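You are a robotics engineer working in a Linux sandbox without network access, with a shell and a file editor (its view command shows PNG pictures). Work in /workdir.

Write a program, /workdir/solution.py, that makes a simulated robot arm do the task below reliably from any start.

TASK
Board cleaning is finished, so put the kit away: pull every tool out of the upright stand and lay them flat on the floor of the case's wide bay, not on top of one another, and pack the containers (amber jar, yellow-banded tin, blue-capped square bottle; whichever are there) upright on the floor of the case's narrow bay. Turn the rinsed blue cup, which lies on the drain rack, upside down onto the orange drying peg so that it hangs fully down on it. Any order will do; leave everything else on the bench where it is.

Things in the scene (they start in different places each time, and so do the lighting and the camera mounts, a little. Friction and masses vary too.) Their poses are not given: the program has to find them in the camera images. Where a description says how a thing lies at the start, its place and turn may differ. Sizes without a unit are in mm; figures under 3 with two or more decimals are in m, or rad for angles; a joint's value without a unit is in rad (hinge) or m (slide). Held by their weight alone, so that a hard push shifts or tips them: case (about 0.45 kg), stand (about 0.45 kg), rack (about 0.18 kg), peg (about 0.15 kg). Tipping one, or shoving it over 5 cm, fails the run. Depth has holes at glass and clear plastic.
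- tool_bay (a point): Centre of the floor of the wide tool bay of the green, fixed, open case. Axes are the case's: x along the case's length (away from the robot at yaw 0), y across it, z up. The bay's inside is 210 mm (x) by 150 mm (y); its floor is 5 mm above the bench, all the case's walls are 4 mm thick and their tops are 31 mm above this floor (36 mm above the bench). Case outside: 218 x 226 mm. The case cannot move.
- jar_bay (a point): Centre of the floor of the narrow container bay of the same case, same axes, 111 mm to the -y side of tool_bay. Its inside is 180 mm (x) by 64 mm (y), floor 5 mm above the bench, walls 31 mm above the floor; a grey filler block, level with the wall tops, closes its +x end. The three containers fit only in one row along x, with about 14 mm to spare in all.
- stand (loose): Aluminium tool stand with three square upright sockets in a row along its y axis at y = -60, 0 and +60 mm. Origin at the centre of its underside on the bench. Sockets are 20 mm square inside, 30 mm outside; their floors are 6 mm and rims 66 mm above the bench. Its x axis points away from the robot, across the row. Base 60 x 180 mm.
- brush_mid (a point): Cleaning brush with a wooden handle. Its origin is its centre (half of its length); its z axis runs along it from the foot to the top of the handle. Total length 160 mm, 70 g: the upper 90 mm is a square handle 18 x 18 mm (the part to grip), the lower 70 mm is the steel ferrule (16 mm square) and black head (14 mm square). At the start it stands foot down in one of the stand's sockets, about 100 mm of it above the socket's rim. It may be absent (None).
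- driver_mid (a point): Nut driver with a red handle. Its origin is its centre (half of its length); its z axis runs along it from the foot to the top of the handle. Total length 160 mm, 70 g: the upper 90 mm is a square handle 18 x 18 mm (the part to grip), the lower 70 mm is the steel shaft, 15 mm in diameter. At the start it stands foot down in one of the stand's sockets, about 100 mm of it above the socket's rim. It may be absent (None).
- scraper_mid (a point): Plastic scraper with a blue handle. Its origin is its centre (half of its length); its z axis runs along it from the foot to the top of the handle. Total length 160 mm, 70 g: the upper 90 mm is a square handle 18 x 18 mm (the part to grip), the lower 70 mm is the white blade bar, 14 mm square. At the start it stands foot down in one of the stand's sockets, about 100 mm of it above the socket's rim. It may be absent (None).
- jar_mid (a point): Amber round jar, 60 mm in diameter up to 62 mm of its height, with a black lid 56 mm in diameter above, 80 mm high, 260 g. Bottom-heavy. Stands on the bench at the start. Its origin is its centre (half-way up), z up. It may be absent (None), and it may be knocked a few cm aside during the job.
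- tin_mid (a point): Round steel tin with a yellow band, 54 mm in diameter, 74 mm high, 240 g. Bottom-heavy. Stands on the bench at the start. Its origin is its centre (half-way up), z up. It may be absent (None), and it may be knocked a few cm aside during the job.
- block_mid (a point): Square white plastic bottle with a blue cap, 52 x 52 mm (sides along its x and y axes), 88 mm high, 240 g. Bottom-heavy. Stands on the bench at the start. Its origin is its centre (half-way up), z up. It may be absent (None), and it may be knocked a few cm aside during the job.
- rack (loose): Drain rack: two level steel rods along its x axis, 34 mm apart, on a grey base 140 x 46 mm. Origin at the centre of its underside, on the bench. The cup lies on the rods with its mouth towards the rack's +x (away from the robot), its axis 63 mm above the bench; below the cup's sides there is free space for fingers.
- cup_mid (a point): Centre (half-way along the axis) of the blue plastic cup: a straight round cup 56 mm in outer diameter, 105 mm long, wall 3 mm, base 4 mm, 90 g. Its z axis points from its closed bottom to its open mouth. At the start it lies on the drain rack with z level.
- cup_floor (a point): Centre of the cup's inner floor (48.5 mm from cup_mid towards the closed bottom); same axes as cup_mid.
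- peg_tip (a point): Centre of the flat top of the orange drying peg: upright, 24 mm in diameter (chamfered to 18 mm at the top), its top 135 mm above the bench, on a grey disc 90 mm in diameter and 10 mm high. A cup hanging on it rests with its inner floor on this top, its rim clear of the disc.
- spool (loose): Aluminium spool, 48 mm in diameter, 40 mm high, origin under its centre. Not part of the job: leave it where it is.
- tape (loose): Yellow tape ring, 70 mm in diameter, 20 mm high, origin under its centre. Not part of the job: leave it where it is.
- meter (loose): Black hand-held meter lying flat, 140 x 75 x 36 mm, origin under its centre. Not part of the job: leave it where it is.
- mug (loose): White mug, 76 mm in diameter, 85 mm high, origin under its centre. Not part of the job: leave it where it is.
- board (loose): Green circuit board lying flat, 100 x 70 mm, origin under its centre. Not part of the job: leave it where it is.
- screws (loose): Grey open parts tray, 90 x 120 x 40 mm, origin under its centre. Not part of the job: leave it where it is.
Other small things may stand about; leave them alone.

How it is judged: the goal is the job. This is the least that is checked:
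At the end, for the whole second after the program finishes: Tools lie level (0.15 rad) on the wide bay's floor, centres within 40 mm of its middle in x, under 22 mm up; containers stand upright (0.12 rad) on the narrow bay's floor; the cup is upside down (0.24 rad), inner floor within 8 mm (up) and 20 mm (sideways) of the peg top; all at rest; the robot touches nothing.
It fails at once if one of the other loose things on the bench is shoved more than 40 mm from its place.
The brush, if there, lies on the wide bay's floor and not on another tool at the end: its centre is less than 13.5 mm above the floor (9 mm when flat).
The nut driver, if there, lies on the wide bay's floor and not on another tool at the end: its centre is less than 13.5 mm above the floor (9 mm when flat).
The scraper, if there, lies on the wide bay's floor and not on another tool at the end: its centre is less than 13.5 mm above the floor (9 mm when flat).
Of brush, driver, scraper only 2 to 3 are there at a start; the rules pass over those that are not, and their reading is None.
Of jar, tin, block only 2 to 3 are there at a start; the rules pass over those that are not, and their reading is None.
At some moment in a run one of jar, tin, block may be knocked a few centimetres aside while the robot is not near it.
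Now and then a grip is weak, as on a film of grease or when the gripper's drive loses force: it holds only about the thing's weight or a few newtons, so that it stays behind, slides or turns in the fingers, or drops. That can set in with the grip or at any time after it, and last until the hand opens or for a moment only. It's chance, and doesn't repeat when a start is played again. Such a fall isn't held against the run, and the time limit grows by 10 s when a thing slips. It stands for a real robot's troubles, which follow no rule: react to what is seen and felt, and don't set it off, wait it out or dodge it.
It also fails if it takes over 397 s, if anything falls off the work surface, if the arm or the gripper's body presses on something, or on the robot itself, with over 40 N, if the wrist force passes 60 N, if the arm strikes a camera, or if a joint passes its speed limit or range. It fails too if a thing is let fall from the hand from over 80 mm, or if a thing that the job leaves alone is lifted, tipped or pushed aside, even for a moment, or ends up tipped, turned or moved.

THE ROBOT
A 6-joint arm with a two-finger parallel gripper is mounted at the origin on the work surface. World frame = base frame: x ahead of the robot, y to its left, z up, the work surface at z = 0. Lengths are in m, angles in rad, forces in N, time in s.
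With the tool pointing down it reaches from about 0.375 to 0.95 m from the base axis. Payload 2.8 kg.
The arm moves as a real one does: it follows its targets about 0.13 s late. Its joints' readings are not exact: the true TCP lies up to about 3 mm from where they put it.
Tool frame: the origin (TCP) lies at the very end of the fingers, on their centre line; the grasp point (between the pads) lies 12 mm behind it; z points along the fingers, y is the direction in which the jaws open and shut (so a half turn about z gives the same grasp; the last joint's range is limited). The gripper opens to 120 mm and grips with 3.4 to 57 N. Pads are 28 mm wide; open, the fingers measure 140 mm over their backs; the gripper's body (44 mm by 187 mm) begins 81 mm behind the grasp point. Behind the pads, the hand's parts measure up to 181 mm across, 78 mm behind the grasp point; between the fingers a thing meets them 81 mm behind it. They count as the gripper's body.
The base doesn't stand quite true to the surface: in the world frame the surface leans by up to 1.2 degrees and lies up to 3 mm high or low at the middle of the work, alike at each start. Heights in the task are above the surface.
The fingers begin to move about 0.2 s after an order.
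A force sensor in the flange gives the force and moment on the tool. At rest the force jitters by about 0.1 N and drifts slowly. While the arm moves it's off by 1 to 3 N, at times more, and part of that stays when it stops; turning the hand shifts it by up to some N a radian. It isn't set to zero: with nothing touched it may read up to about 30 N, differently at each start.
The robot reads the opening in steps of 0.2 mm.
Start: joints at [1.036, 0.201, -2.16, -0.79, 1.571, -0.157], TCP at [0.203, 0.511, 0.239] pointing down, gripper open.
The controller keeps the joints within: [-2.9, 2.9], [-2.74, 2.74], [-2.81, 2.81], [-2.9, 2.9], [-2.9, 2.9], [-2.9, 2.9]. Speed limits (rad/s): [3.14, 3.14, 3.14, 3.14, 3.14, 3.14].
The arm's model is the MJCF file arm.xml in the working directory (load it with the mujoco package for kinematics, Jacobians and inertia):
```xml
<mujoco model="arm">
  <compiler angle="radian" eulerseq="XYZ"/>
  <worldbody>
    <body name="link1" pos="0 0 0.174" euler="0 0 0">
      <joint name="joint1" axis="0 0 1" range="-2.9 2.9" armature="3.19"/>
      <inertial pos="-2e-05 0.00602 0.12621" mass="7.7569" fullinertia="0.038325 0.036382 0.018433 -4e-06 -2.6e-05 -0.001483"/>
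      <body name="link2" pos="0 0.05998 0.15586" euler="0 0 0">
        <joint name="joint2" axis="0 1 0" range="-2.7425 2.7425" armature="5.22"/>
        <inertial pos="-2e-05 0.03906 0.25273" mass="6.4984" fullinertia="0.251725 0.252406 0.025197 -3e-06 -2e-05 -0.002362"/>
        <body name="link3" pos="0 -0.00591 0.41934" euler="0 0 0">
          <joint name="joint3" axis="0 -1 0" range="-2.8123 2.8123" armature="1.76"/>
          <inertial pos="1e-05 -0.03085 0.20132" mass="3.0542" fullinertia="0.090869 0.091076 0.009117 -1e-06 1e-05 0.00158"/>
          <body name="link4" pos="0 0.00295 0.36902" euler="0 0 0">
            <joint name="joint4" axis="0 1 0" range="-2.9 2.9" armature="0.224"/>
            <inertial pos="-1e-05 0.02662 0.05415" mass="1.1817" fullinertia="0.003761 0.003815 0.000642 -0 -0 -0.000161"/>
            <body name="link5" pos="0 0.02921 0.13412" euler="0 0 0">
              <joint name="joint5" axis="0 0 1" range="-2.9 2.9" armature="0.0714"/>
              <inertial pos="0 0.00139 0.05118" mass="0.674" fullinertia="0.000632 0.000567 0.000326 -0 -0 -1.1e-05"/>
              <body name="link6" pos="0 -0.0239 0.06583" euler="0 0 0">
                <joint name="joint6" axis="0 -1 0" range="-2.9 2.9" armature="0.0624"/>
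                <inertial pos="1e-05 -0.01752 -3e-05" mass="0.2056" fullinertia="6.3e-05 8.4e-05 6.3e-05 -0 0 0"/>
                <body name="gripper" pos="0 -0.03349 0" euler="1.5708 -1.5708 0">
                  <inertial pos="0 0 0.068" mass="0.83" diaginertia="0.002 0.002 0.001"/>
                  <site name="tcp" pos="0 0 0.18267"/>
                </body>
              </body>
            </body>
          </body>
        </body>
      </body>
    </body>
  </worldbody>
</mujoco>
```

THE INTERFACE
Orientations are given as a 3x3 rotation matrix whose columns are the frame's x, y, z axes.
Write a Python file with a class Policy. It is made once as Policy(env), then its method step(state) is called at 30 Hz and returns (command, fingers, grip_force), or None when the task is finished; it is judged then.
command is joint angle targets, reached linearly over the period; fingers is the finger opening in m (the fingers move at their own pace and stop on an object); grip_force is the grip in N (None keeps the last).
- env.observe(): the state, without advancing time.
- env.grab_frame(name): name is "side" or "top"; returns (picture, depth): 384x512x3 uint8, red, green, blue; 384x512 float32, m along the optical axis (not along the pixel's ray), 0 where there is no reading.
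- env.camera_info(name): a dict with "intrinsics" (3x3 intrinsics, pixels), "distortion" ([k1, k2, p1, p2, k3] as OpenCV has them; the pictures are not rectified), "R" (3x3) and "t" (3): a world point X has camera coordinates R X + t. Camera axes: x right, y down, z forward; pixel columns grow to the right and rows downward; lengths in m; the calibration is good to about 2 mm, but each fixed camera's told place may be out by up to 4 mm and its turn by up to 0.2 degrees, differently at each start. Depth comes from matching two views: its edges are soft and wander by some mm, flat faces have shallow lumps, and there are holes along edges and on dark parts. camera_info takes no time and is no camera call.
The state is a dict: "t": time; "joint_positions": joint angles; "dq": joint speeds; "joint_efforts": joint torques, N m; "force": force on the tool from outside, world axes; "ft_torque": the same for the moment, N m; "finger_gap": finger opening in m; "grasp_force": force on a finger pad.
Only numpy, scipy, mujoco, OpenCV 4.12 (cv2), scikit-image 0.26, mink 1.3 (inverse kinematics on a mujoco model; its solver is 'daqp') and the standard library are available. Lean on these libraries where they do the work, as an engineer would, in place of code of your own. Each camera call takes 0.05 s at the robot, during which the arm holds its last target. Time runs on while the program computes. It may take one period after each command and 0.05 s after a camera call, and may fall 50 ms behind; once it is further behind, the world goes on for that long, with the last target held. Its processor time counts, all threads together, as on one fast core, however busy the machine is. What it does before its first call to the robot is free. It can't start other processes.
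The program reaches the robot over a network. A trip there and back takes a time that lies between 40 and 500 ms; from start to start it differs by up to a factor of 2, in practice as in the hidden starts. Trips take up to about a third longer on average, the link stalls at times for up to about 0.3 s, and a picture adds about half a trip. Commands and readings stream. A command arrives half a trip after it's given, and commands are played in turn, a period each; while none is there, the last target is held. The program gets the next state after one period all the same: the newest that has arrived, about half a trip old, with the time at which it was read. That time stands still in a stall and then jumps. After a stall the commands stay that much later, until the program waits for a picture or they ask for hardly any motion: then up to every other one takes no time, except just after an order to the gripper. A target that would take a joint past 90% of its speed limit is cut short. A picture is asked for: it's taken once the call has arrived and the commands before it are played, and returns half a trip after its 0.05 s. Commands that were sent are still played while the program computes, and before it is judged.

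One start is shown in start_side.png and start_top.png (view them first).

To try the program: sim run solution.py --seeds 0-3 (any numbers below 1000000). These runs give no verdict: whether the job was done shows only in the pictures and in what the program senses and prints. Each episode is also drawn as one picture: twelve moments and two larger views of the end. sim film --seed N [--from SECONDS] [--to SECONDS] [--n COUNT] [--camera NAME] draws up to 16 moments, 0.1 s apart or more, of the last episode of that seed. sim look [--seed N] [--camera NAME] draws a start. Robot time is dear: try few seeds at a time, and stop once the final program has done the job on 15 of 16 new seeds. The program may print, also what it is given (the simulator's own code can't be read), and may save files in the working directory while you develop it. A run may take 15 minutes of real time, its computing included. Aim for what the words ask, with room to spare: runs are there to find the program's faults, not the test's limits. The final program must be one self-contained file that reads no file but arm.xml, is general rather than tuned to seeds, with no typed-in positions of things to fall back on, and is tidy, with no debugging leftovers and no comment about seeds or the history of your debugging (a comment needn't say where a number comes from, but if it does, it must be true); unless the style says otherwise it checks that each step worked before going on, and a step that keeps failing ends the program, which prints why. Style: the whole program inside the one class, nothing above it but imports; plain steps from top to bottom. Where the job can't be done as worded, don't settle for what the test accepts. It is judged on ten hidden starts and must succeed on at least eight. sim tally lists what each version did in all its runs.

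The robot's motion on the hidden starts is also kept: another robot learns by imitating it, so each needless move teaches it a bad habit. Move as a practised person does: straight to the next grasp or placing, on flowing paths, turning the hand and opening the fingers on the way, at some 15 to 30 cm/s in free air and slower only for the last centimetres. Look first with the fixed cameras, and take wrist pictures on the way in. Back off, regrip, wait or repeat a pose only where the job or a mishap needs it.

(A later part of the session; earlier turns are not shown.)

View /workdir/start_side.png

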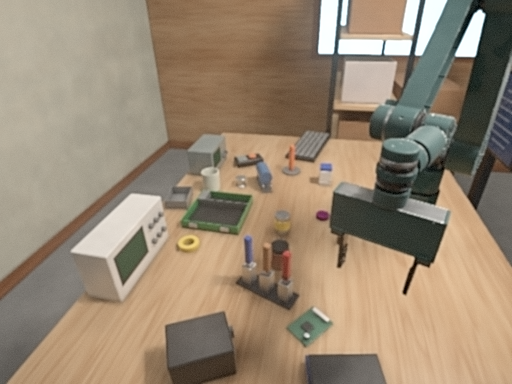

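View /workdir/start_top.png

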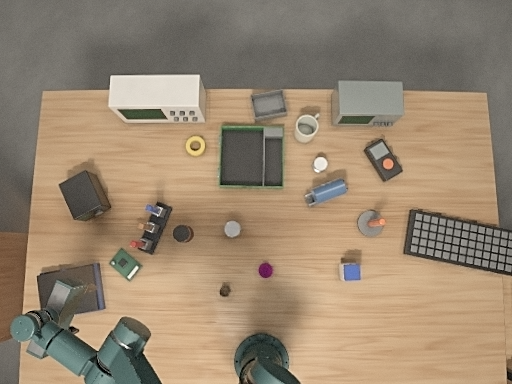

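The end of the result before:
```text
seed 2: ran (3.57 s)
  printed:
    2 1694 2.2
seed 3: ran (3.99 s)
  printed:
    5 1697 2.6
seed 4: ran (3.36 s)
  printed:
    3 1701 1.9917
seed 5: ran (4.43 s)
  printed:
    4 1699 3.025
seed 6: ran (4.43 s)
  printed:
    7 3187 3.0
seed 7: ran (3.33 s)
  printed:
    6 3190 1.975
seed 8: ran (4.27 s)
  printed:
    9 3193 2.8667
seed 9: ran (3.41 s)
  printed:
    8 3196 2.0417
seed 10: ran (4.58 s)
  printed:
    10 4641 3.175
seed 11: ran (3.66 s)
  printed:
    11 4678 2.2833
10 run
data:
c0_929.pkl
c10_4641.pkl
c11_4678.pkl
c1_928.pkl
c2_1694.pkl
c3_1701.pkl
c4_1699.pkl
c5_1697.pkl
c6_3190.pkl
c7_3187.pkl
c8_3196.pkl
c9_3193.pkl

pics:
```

```bash
cd /workdir; cd data; mv c0_* s1.pkl; mv c1_* s0.pkl; mv c2_* s2.pkl; mv c5_* s3.pkl; mv c3_* s4.pkl; mv c4_* s5.pkl; mv c7_* s6.pkl; mv c6_* s7.pkl; mv c9_* s8.pkl; mv c8_* s9.pkl; mv c10_* s10.pkl; mv c11_* s11.pkl; cd ..
cat > v.py <<'E'
import pickle,numpy as np,cv2
D=[pickle.load(open(f'data/s{i}.pkl','rb')) for i in range(12)]
for n,sl in(('top',np.s_[70:330,60:450]),('side',np.s_[110:370,80:470])):
  im=[cv2.resize(np.mean([f[0] for f in d[n]],0).astype('uint8')[sl],None,fx=1.6,fy=1.6,interpolation=cv2.INTER_CUBIC) for d in D]
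  cv2.imwrite(f'pics/all_{n}.png',np.vstack([np.hstack(im[i:i+3]) for i in range(0,12,3)])[...,::-1])
E
python v.py
```

View /workdir/pics/all_top.png

View /workdir/pics/all_side.png

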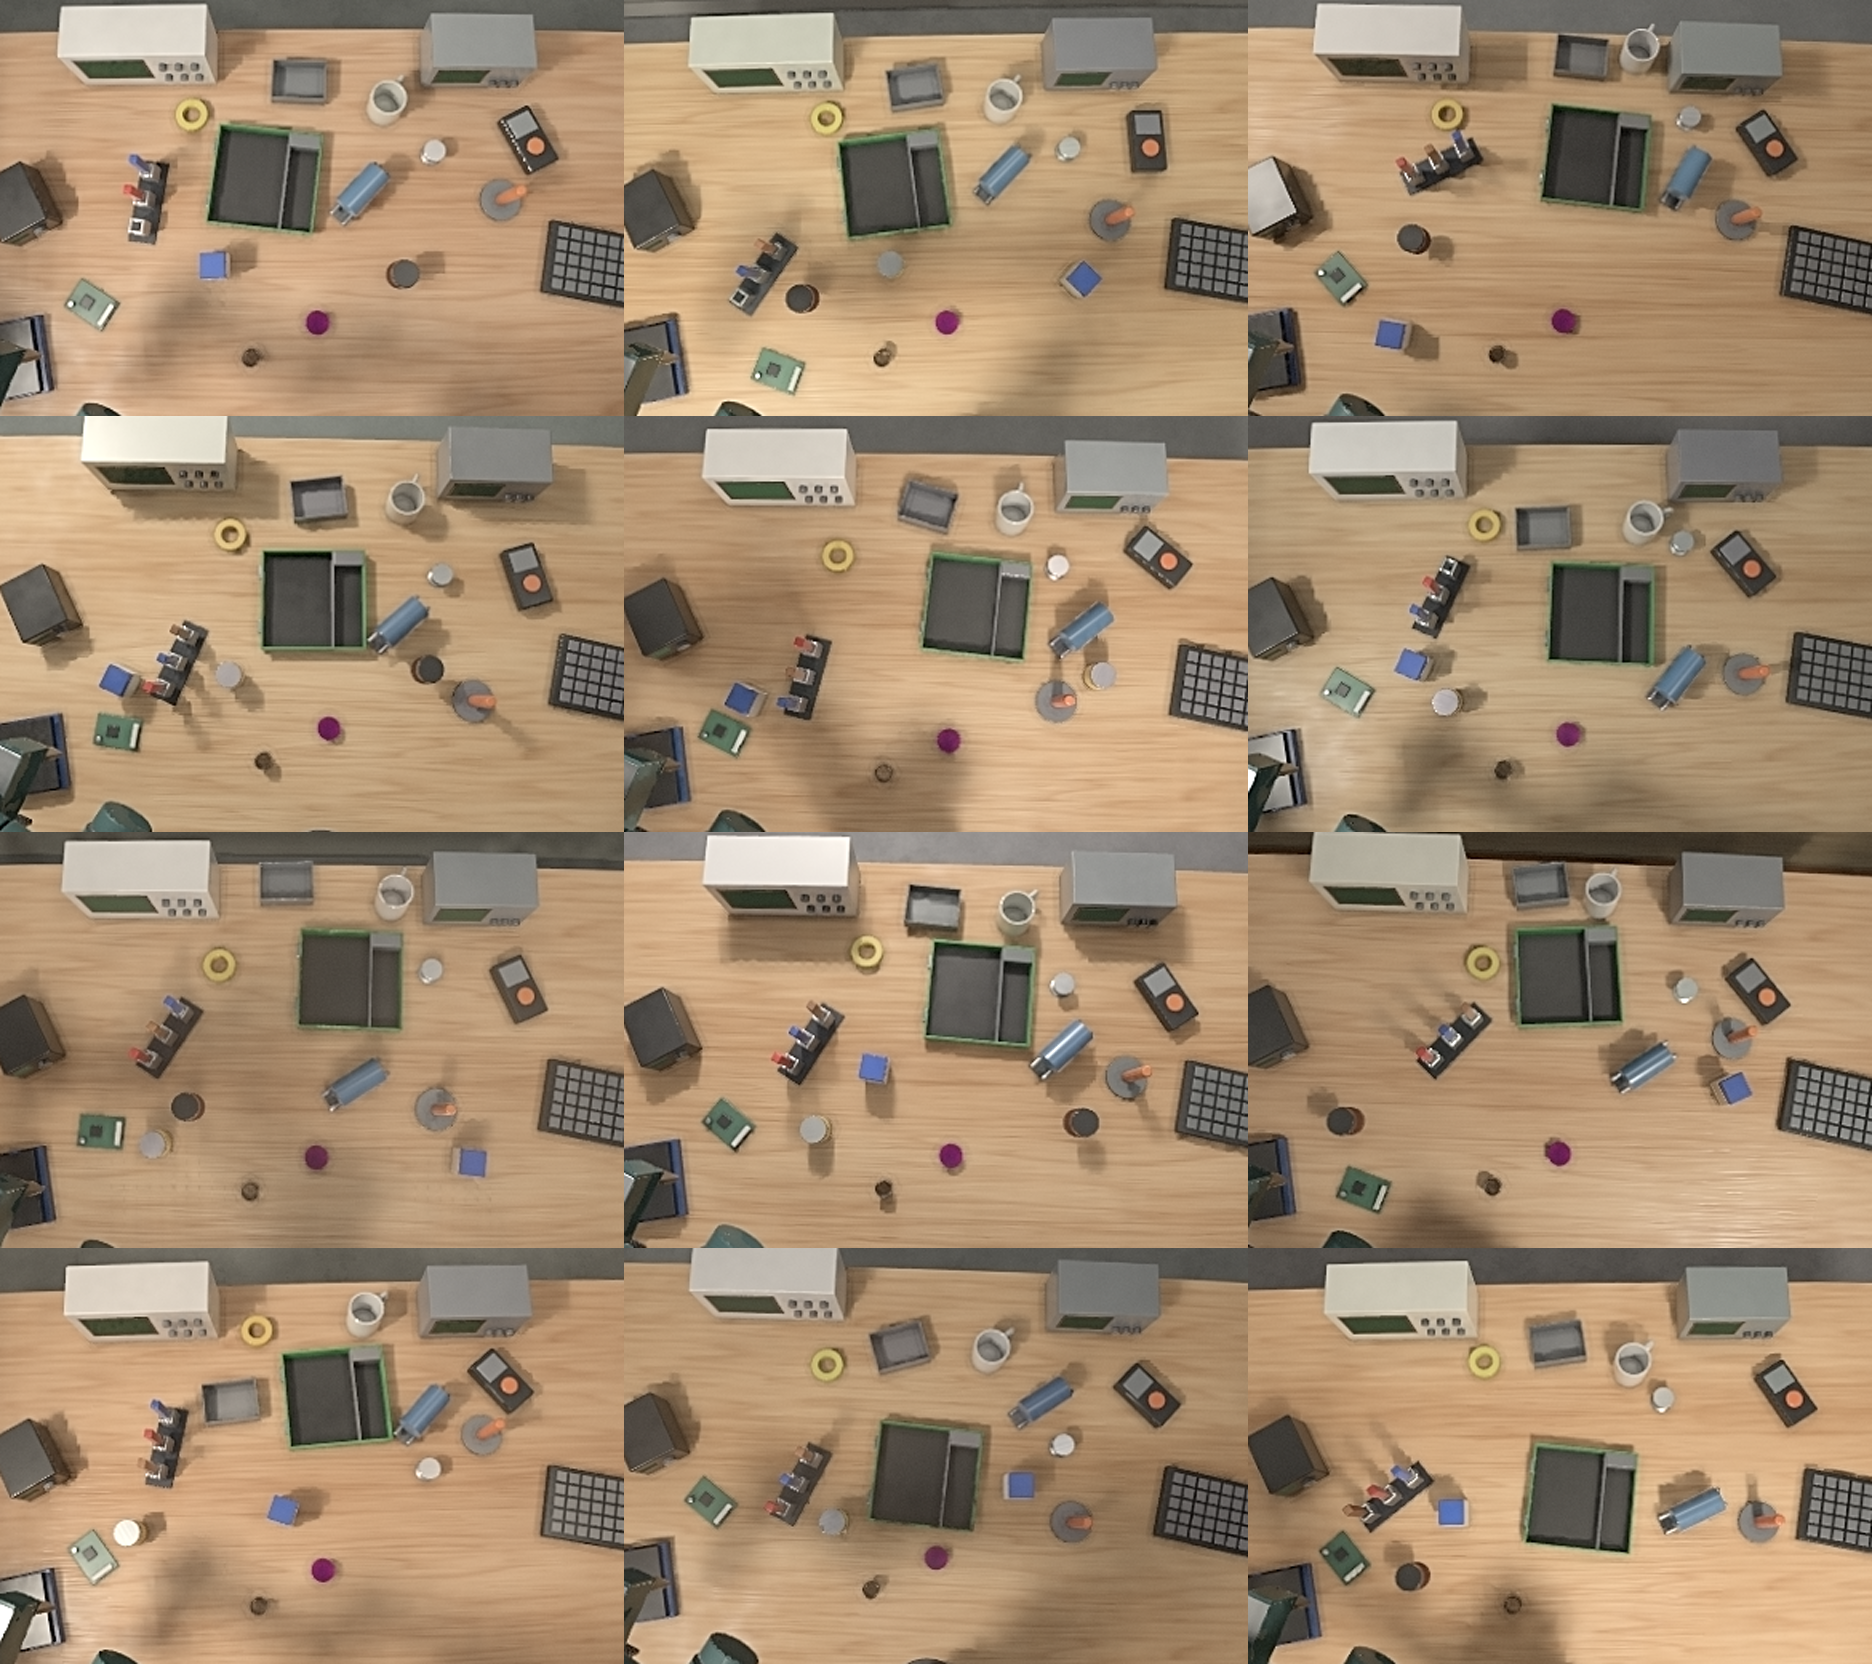

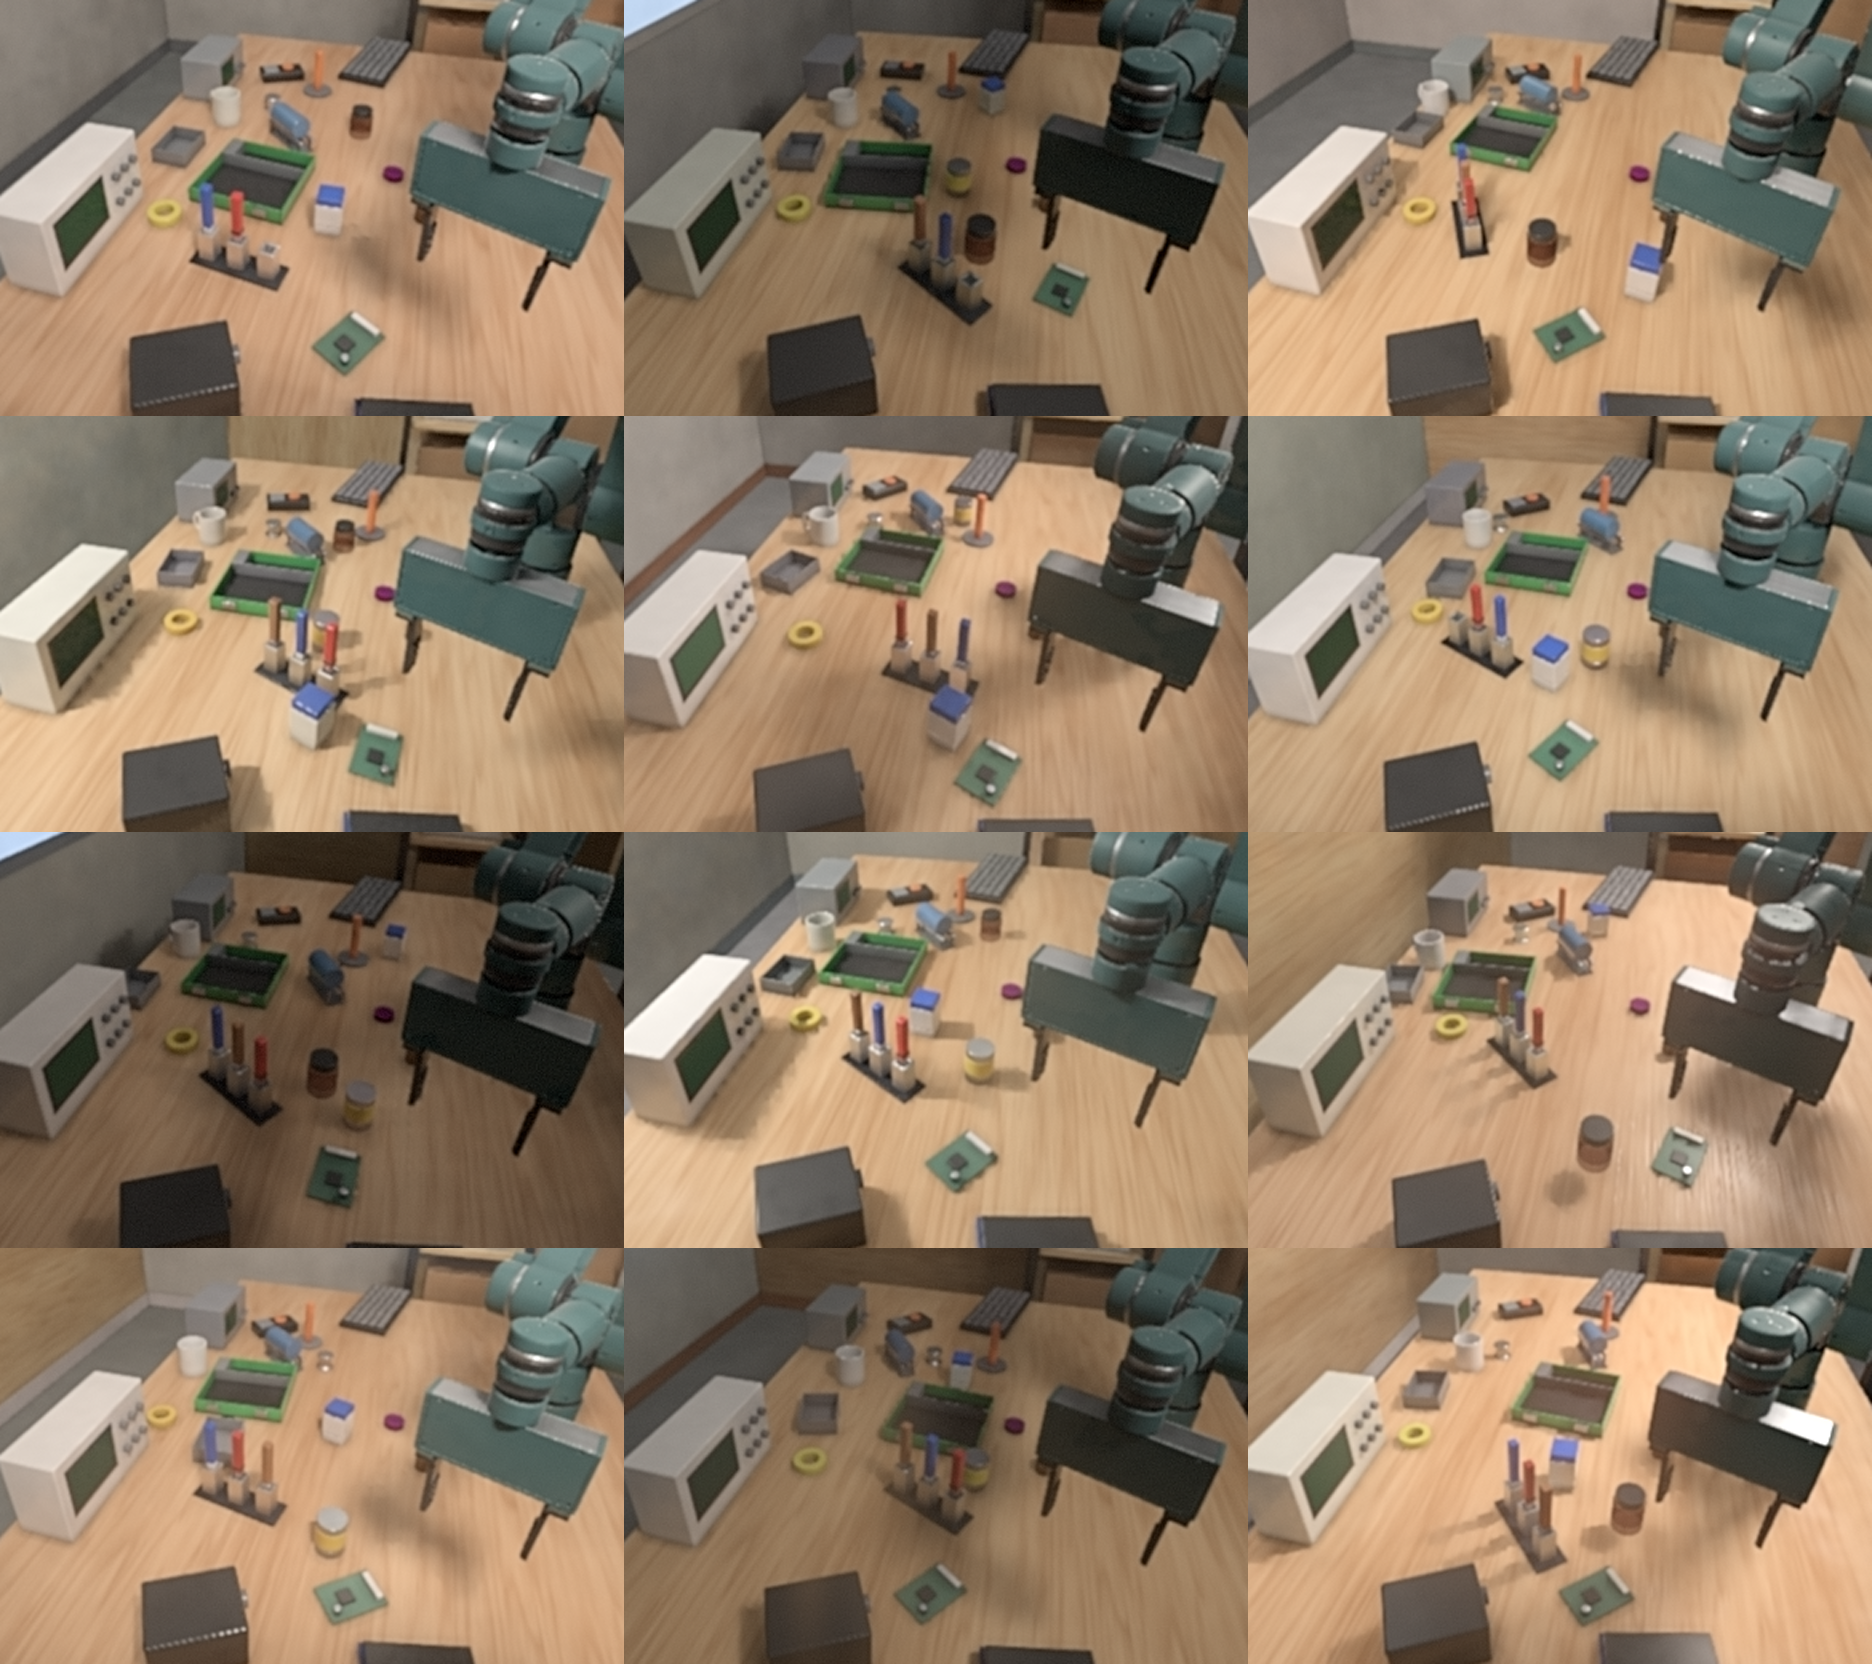

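```bash
cd /workdir; cat > u.py <<'E'
import pickle,numpy as np,cv2
def load(i): return pickle.load(open(f'data/s{i}.pkl','rb'))
def rays(info):
    u,v=np.meshgrid(np.arange(512.),np.arange(384.))
    n=cv2.undistortPoints(np.stack([u,v],-1).reshape(-1,1,2),info['intrinsics'],info['distortion']).reshape(384,512,2)
    return np.dstack([n,np.ones((384,512))])
def cloud(info,dep):
    return (rays(info)*dep[...,None]-info['t'])@info['R']
def plane(P,ok):
    m=ok&(abs(P[...,2])<.02)&(P[...,0]>.2)&(P[...,0]<.9)&(abs(P[...,1])<.6)
    Q=P[m]
    for th in(.01,.005,.003,.003):
        A=np.c_[Q[:,:2],np.ones(len(Q))];c=np.linalg.lstsq(A,Q[:,2],rcond=None)[0];r=Q[:,2]-A@c;Q=Q[abs(r)<th]
    return c,r.std()
E
cat > v.py <<'E'
from u import *
for i in range(12):
  d=load(i)
  for n in('top','side'):
    dep=d[n][0][1];P=cloud(d['info'][n],dep);c,s=plane(P,dep>0)
    d2=d[n][1][1];m=(dep>0)&(d2>0)
    print(i,n,np.round(-d['info'][n]['R'].T@d['info'][n]['t'],3),np.round(c,4),'z mid %.4f'%(c@[.55,0,1]),round(s,4),np.median(abs(dep-d2)[m]))
d=load(3);out=[]
for n,sl in(('top',np.s_[100:300,110:400]),('side',np.s_[130:330,130:420])):
  row=[]
  for k in range(2):
    dep=d[n][k][1];P=cloud(d['info'][n],dep);c,s=plane(P,dep>0);h=P[...,2]-P[...,:2]@c[:2]-c[2]
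    im=cv2.applyColorMap(np.clip((h+.01)/.18*255,0,255).astype('uint8'),cv2.COLORMAP_TURBO);im[dep==0]=255
    row.append(im[sl] if k else d[n][k][0][sl][...,::-1])
  out.append(np.hstack(row))
cv2.imwrite('pics/a.png',cv2.resize(np.vstack(out),None,fx=3.3,fy=3.3,interpolation=cv2.INTER_NEAREST))
E
python v.py
```

View /workdir/pics/a.png

```text
0 top [0.39  0.024 1.273] [-0.0142  0.0022  0.0081] z mid 0.0003 0.0016 0.0030023456
0 side [0.337 1.002 0.702] [-0.0179  0.0002  0.0078] z mid -0.0021 0.0014 0.0027697086
1 top [0.375 0.034 1.296] [-0.0158  0.0048  0.0114] z mid 0.0027 0.0016 0.0029842854
1 side [0.337 1.016 0.716] [-0.0163 -0.0021  0.012 ] z mid 0.0030 0.0014 0.0024190843
2 top [0.385 0.052 1.299] [-0.0111  0.0003  0.0125] z mid 0.0064 0.0016 0.003100872
2 side [0.333 1.019 0.738] [-0.0111 -0.0007  0.0085] z mid 0.0024 0.0014 0.0030008256
3 top [0.398 0.035 1.3  ] [-0.0145 -0.0018  0.0144] z mid 0.0064 0.0016 0.0030302703
3 side [0.316 1.024 0.702] [-0.0148 -0.0054  0.014 ] z mid 0.0058 0.0014 0.0025437772
4 top [0.376 0.021 1.3  ] [-0.0161  0.0003  0.0092] z mid 0.0003 0.0016 0.003144443
4 side [0.352 0.99  0.731] [-0.0166  0.0003  0.009 ] z mid -0.0001 0.0014 0.0028057098
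5 top [0.384 0.047 1.287] [-0.0149  0.0009  0.013 ] z mid 0.0048 0.0016 0.0030552149
5 side [0.321 1.013 0.721] [-0.0144 -0.0002  0.0104] z mid 0.0025 0.0014 0.0027371347
6 top [0.412 0.02  1.287] [-0.0141 -0.0027  0.0136] z mid 0.0058 0.0016 0.0028378367
6 side [0.338 1.    0.714] [-0.0127 -0.0025  0.0127] z mid 0.0058 0.0014 0.0023351312
7 top [0.372 0.026 1.279] [-0.0125 -0.0004  0.0099] z mid 0.0030 0.0016 0.003037691
7 side [0.319 0.996 0.722] [-0.0147 -0.0023  0.0142] z mid 0.0061 0.0014 0.0026247501
8 top [0.406 0.044 1.289] [-0.0149  0.0008  0.0142] z mid 0.0060 0.0016 0.0028495789
8 side [0.353 1.004 0.739] [-0.0164 -0.0031  0.0138] z mid 0.0048 0.0014 0.0023519993
9 top [0.383 0.033 1.299] [-0.013   0.0002  0.0117] z mid 0.0046 0.0016 0.0031245947
9 side [0.351 1.018 0.725] [-0.0161  0.0014  0.0052] z mid -0.0036 0.0014 0.002931118
10 top [0.411 0.026 1.305] [-0.0157  0.003   0.0136] z mid 0.0049 0.0016 0.0030566454
10 side [0.355 1.019 0.74 ] [-0.017   0.0003  0.0137] z mid 0.0044 0.0014 0.0029697418
11 top [0.382 0.027 1.305] [-0.0174 -0.0001  0.0142] z mid 0.0046 0.0016 0.0031291246
11 side [0.343 1.    0.742] [-0.0163 -0.0003  0.0134] z mid 0.0044 0.0015 0.002585888
```

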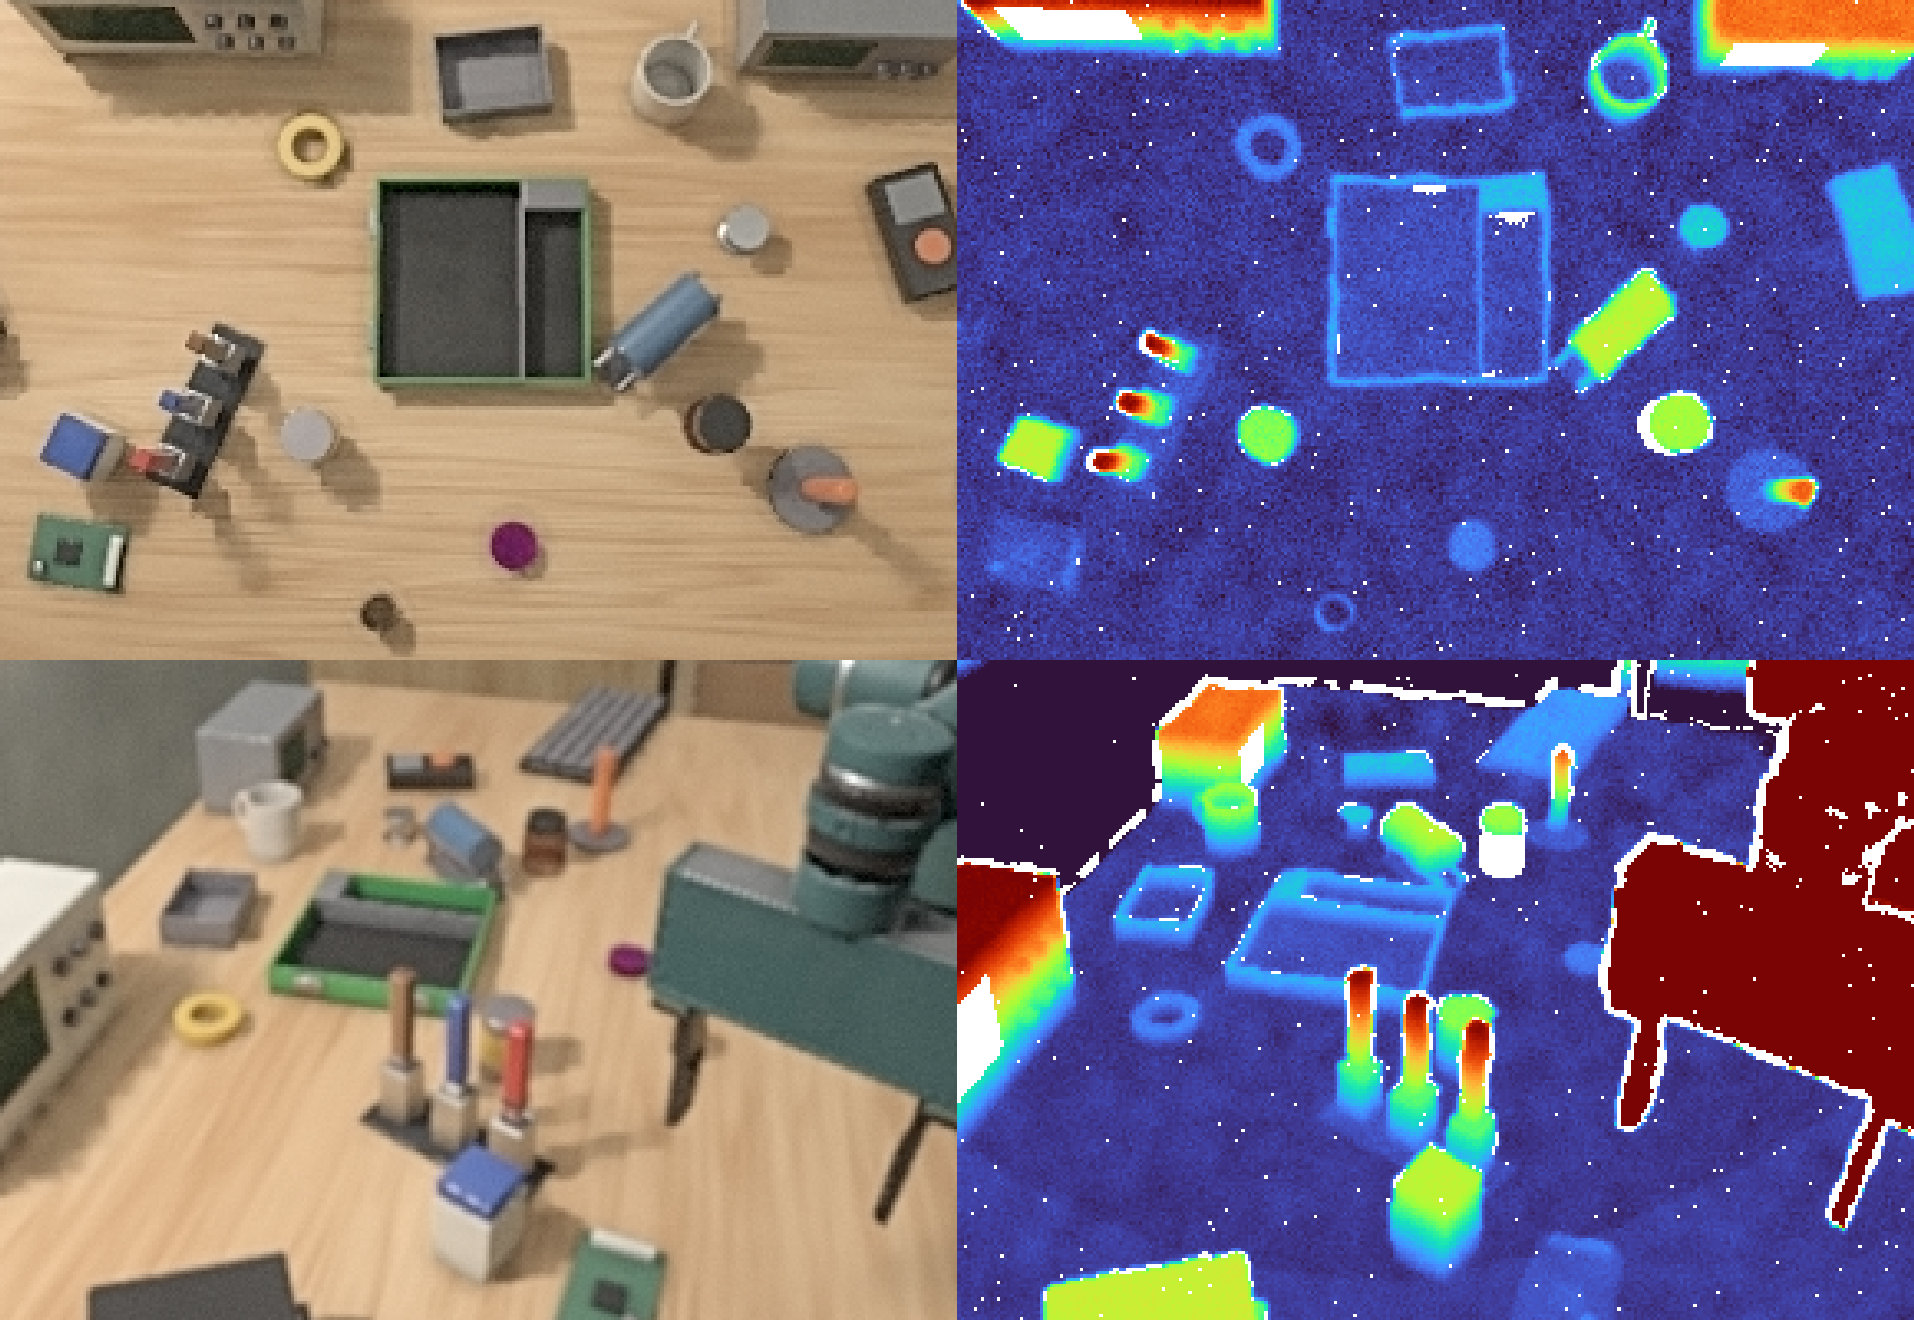

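```bash
cd /workdir; sim look --seed 0 --camera x; cat > k.py <<'E'
import mujoco,mink,numpy as np,time
from scipy.spatial.transform import Rotation as Rot
m=mujoco.MjModel.from_xml_path('arm.xml');c=mink.Configuration(m)
q0=np.array([1.036,0.201,-2.16,-0.79,1.571,-0.157]);c.update(q0)
print(c.data.site_xpos,c.data.site_xmat.reshape(3,3).round(3));print(c.data.xpos.round(3))
t=mink.FrameTask('tcp','site',1,.3,lm_damping=1e-3)
T=c.get_transform_frame_to_world('tcp','site')
t.set_target(mink.SE3.from_rotation_and_translation(T.rotation(),np.array([.6,0,.1])))
a=time.time()
for i in range(8):
    c.integrate_inplace(mink.solve_ik(c,[t],1,'daqp',1e-6,limits=[]),1);print(np.linalg.norm(t.compute_error(c)))
a=time.time()
for i in range(200):c.integrate_inplace(mink.solve_ik(c,[t],1,'daqp',1e-6,limits=[]),1)
print((time.time()-a)/200,c.q)
E
python k.py
```

```text
[[0.20266967 0.51141542 0.23846943]] [[ 0.369  0.929 -0.   ]
 [ 0.929 -0.369 -0.   ]
 [-0.    -0.    -1.   ]]
[[ 0.     0.     0.   ]
 [ 0.     0.     0.174]
 [-0.052  0.031  0.33 ]
 [-0.004  0.1    0.741]
 [ 0.126  0.325  0.479]
 [ 0.169  0.455  0.479]
 [ 0.203  0.511  0.455]
 [ 0.203  0.511  0.421]]
0.43319745611929067
0.636117589602604
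0.6441795872882004
0.8898856403983958
1.699912671350615
1.5701806174805142
3.0820629199671665
1.668620069548887
0.00013856768608093263 [-15.56373541  -6.8880349  -10.46441235   1.13572512  -1.57082691
  -1.04877212]
refused: cameras: side, top
```

```bash
cd /workdir; cat > exp1.py <<'E'
import numpy as np, pickle, time, os, mujoco, mink
from scipy.spatial.transform import Rotation as Rot
class Policy:
    def __init__(s, env):
        s.env=env; s.m=mujoco.MjModel.from_xml_path('arm.xml'); s.c=mink.Configuration(s.m); s.task=mink.FrameTask('tcp','site',1,.3,lm_damping=1e-3)
        s.st=env.observe(); s.q=s.st['joint_positions'].copy(); s.g=s.run(); s.log=[]; s.shots=[]; s.w=.12; s.f=20
    def R(s,p): return Rot.from_rotvec([p[3],p[4],0]).as_matrix()@Rot.from_euler('z',p[5]).as_matrix()@np.diag([1.,-1,-1])
    def ik(s,p):
        s.c.update(s.q); s.task.set_target(mink.SE3.from_rotation_and_translation(mink.SO3.from_matrix(s.R(p)),p[:3]))
        for i in range(3): s.c.integrate_inplace(mink.solve_ik(s.c,[s.task],1,'daqp',1e-6,limits=[]),1)
        s.q=s.c.q.copy()
    def go(s,p,T):
        p=np.array(p,float);n=int(T*30)
        for i in range(1,n+1):
            u=i/n;u=u*u*(3-2*u); s.ik(s.p+(p-s.p)*u); yield
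        s.p=p
    def wait(s,n):
        for i in range(n): yield
    def shot(s):
        yield from s.wait(12)
        s.shots.append({'top':[s.env.grab_frame('top')],'side':[s.env.grab_frame('side')],'st':s.env.observe(),'p':s.p.copy(),'qc':s.q.copy()})
    def run(s):
        s.p=np.array([.2027,.5114,.2385,0,0,np.arctan2(.929,.369)])
        yield from s.shot()
        for p,T in (([.45,.35,.3,0,0,.5],2),([.6,.1,.25,0,0,0],2),([.6,.1,.25,0,0,1.57],1.5),([.6,-.2,.25,0,0,.8],2),([.65,0,.25,0,-.9,0],2),([.55,.3,.3,.9,0,1.57],3),([.44,0,.15,0,0,0],3)):
            yield from s.go(p,T); yield from s.shot()
        s.w=0; yield from s.wait(60); yield from s.shot()
        s.w=.04; yield from s.go([.44,0,.012,0,0,0],2); yield from s.wait(15)
        f0=s.st['force'].copy()
        while s.st['force'][2]-f0[2]<15 and s.p[2]>-.02:
            s.p[2]-=.0001; s.ik(s.p); yield
        yield from s.wait(20)
        yield from s.go([.44,0,.1,0,0,0],1.5); yield from s.wait(15)
        pickle.dump({'log':s.log,'shots':s.shots,'info':{n:s.env.camera_info(n) for n in('top','side')}},open('/workdir/data/exp1.pkl','wb'))
    def step(s,st):
        s.st=st
        try: next(s.g)
        except StopIteration: return None
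        s.log.append((st,s.q.copy(),s.w,s.p.copy()))
        return s.q,s.w,s.f
E
sim run exp1.py --seeds 0; ls pics
cat > v.py <<'E'
from u import *
d=pickle.load(open('data/exp1.pkl','rb'))
for n in('top','side'):
  im=[s[n][0][0] for s in d['shots']]
  cv2.imwrite(f'pics/{n}.png',cv2.resize(np.vstack([np.hstack(im[i:i+3]) for i in(0,3,6)])[...,::-1],None,fx=1.25,fy=1.25,interpolation=cv2.INTER_CUBIC))
E
python v.py
```

View /workdir/pics/top.png

View /workdir/pics/side.png

```text
seed 0: ran (36.15 s)
  peaks (forces smoothed over 0.04 s; joint_speed as a share of its limit): {'wrist_N': 34.05, 'joint_speed': 0.5}
seed 0 drawn, picture: /workdir/pics/film_13_0.png
1 run
a.png
all_side.png
all_top.png
film_13_0.png
```

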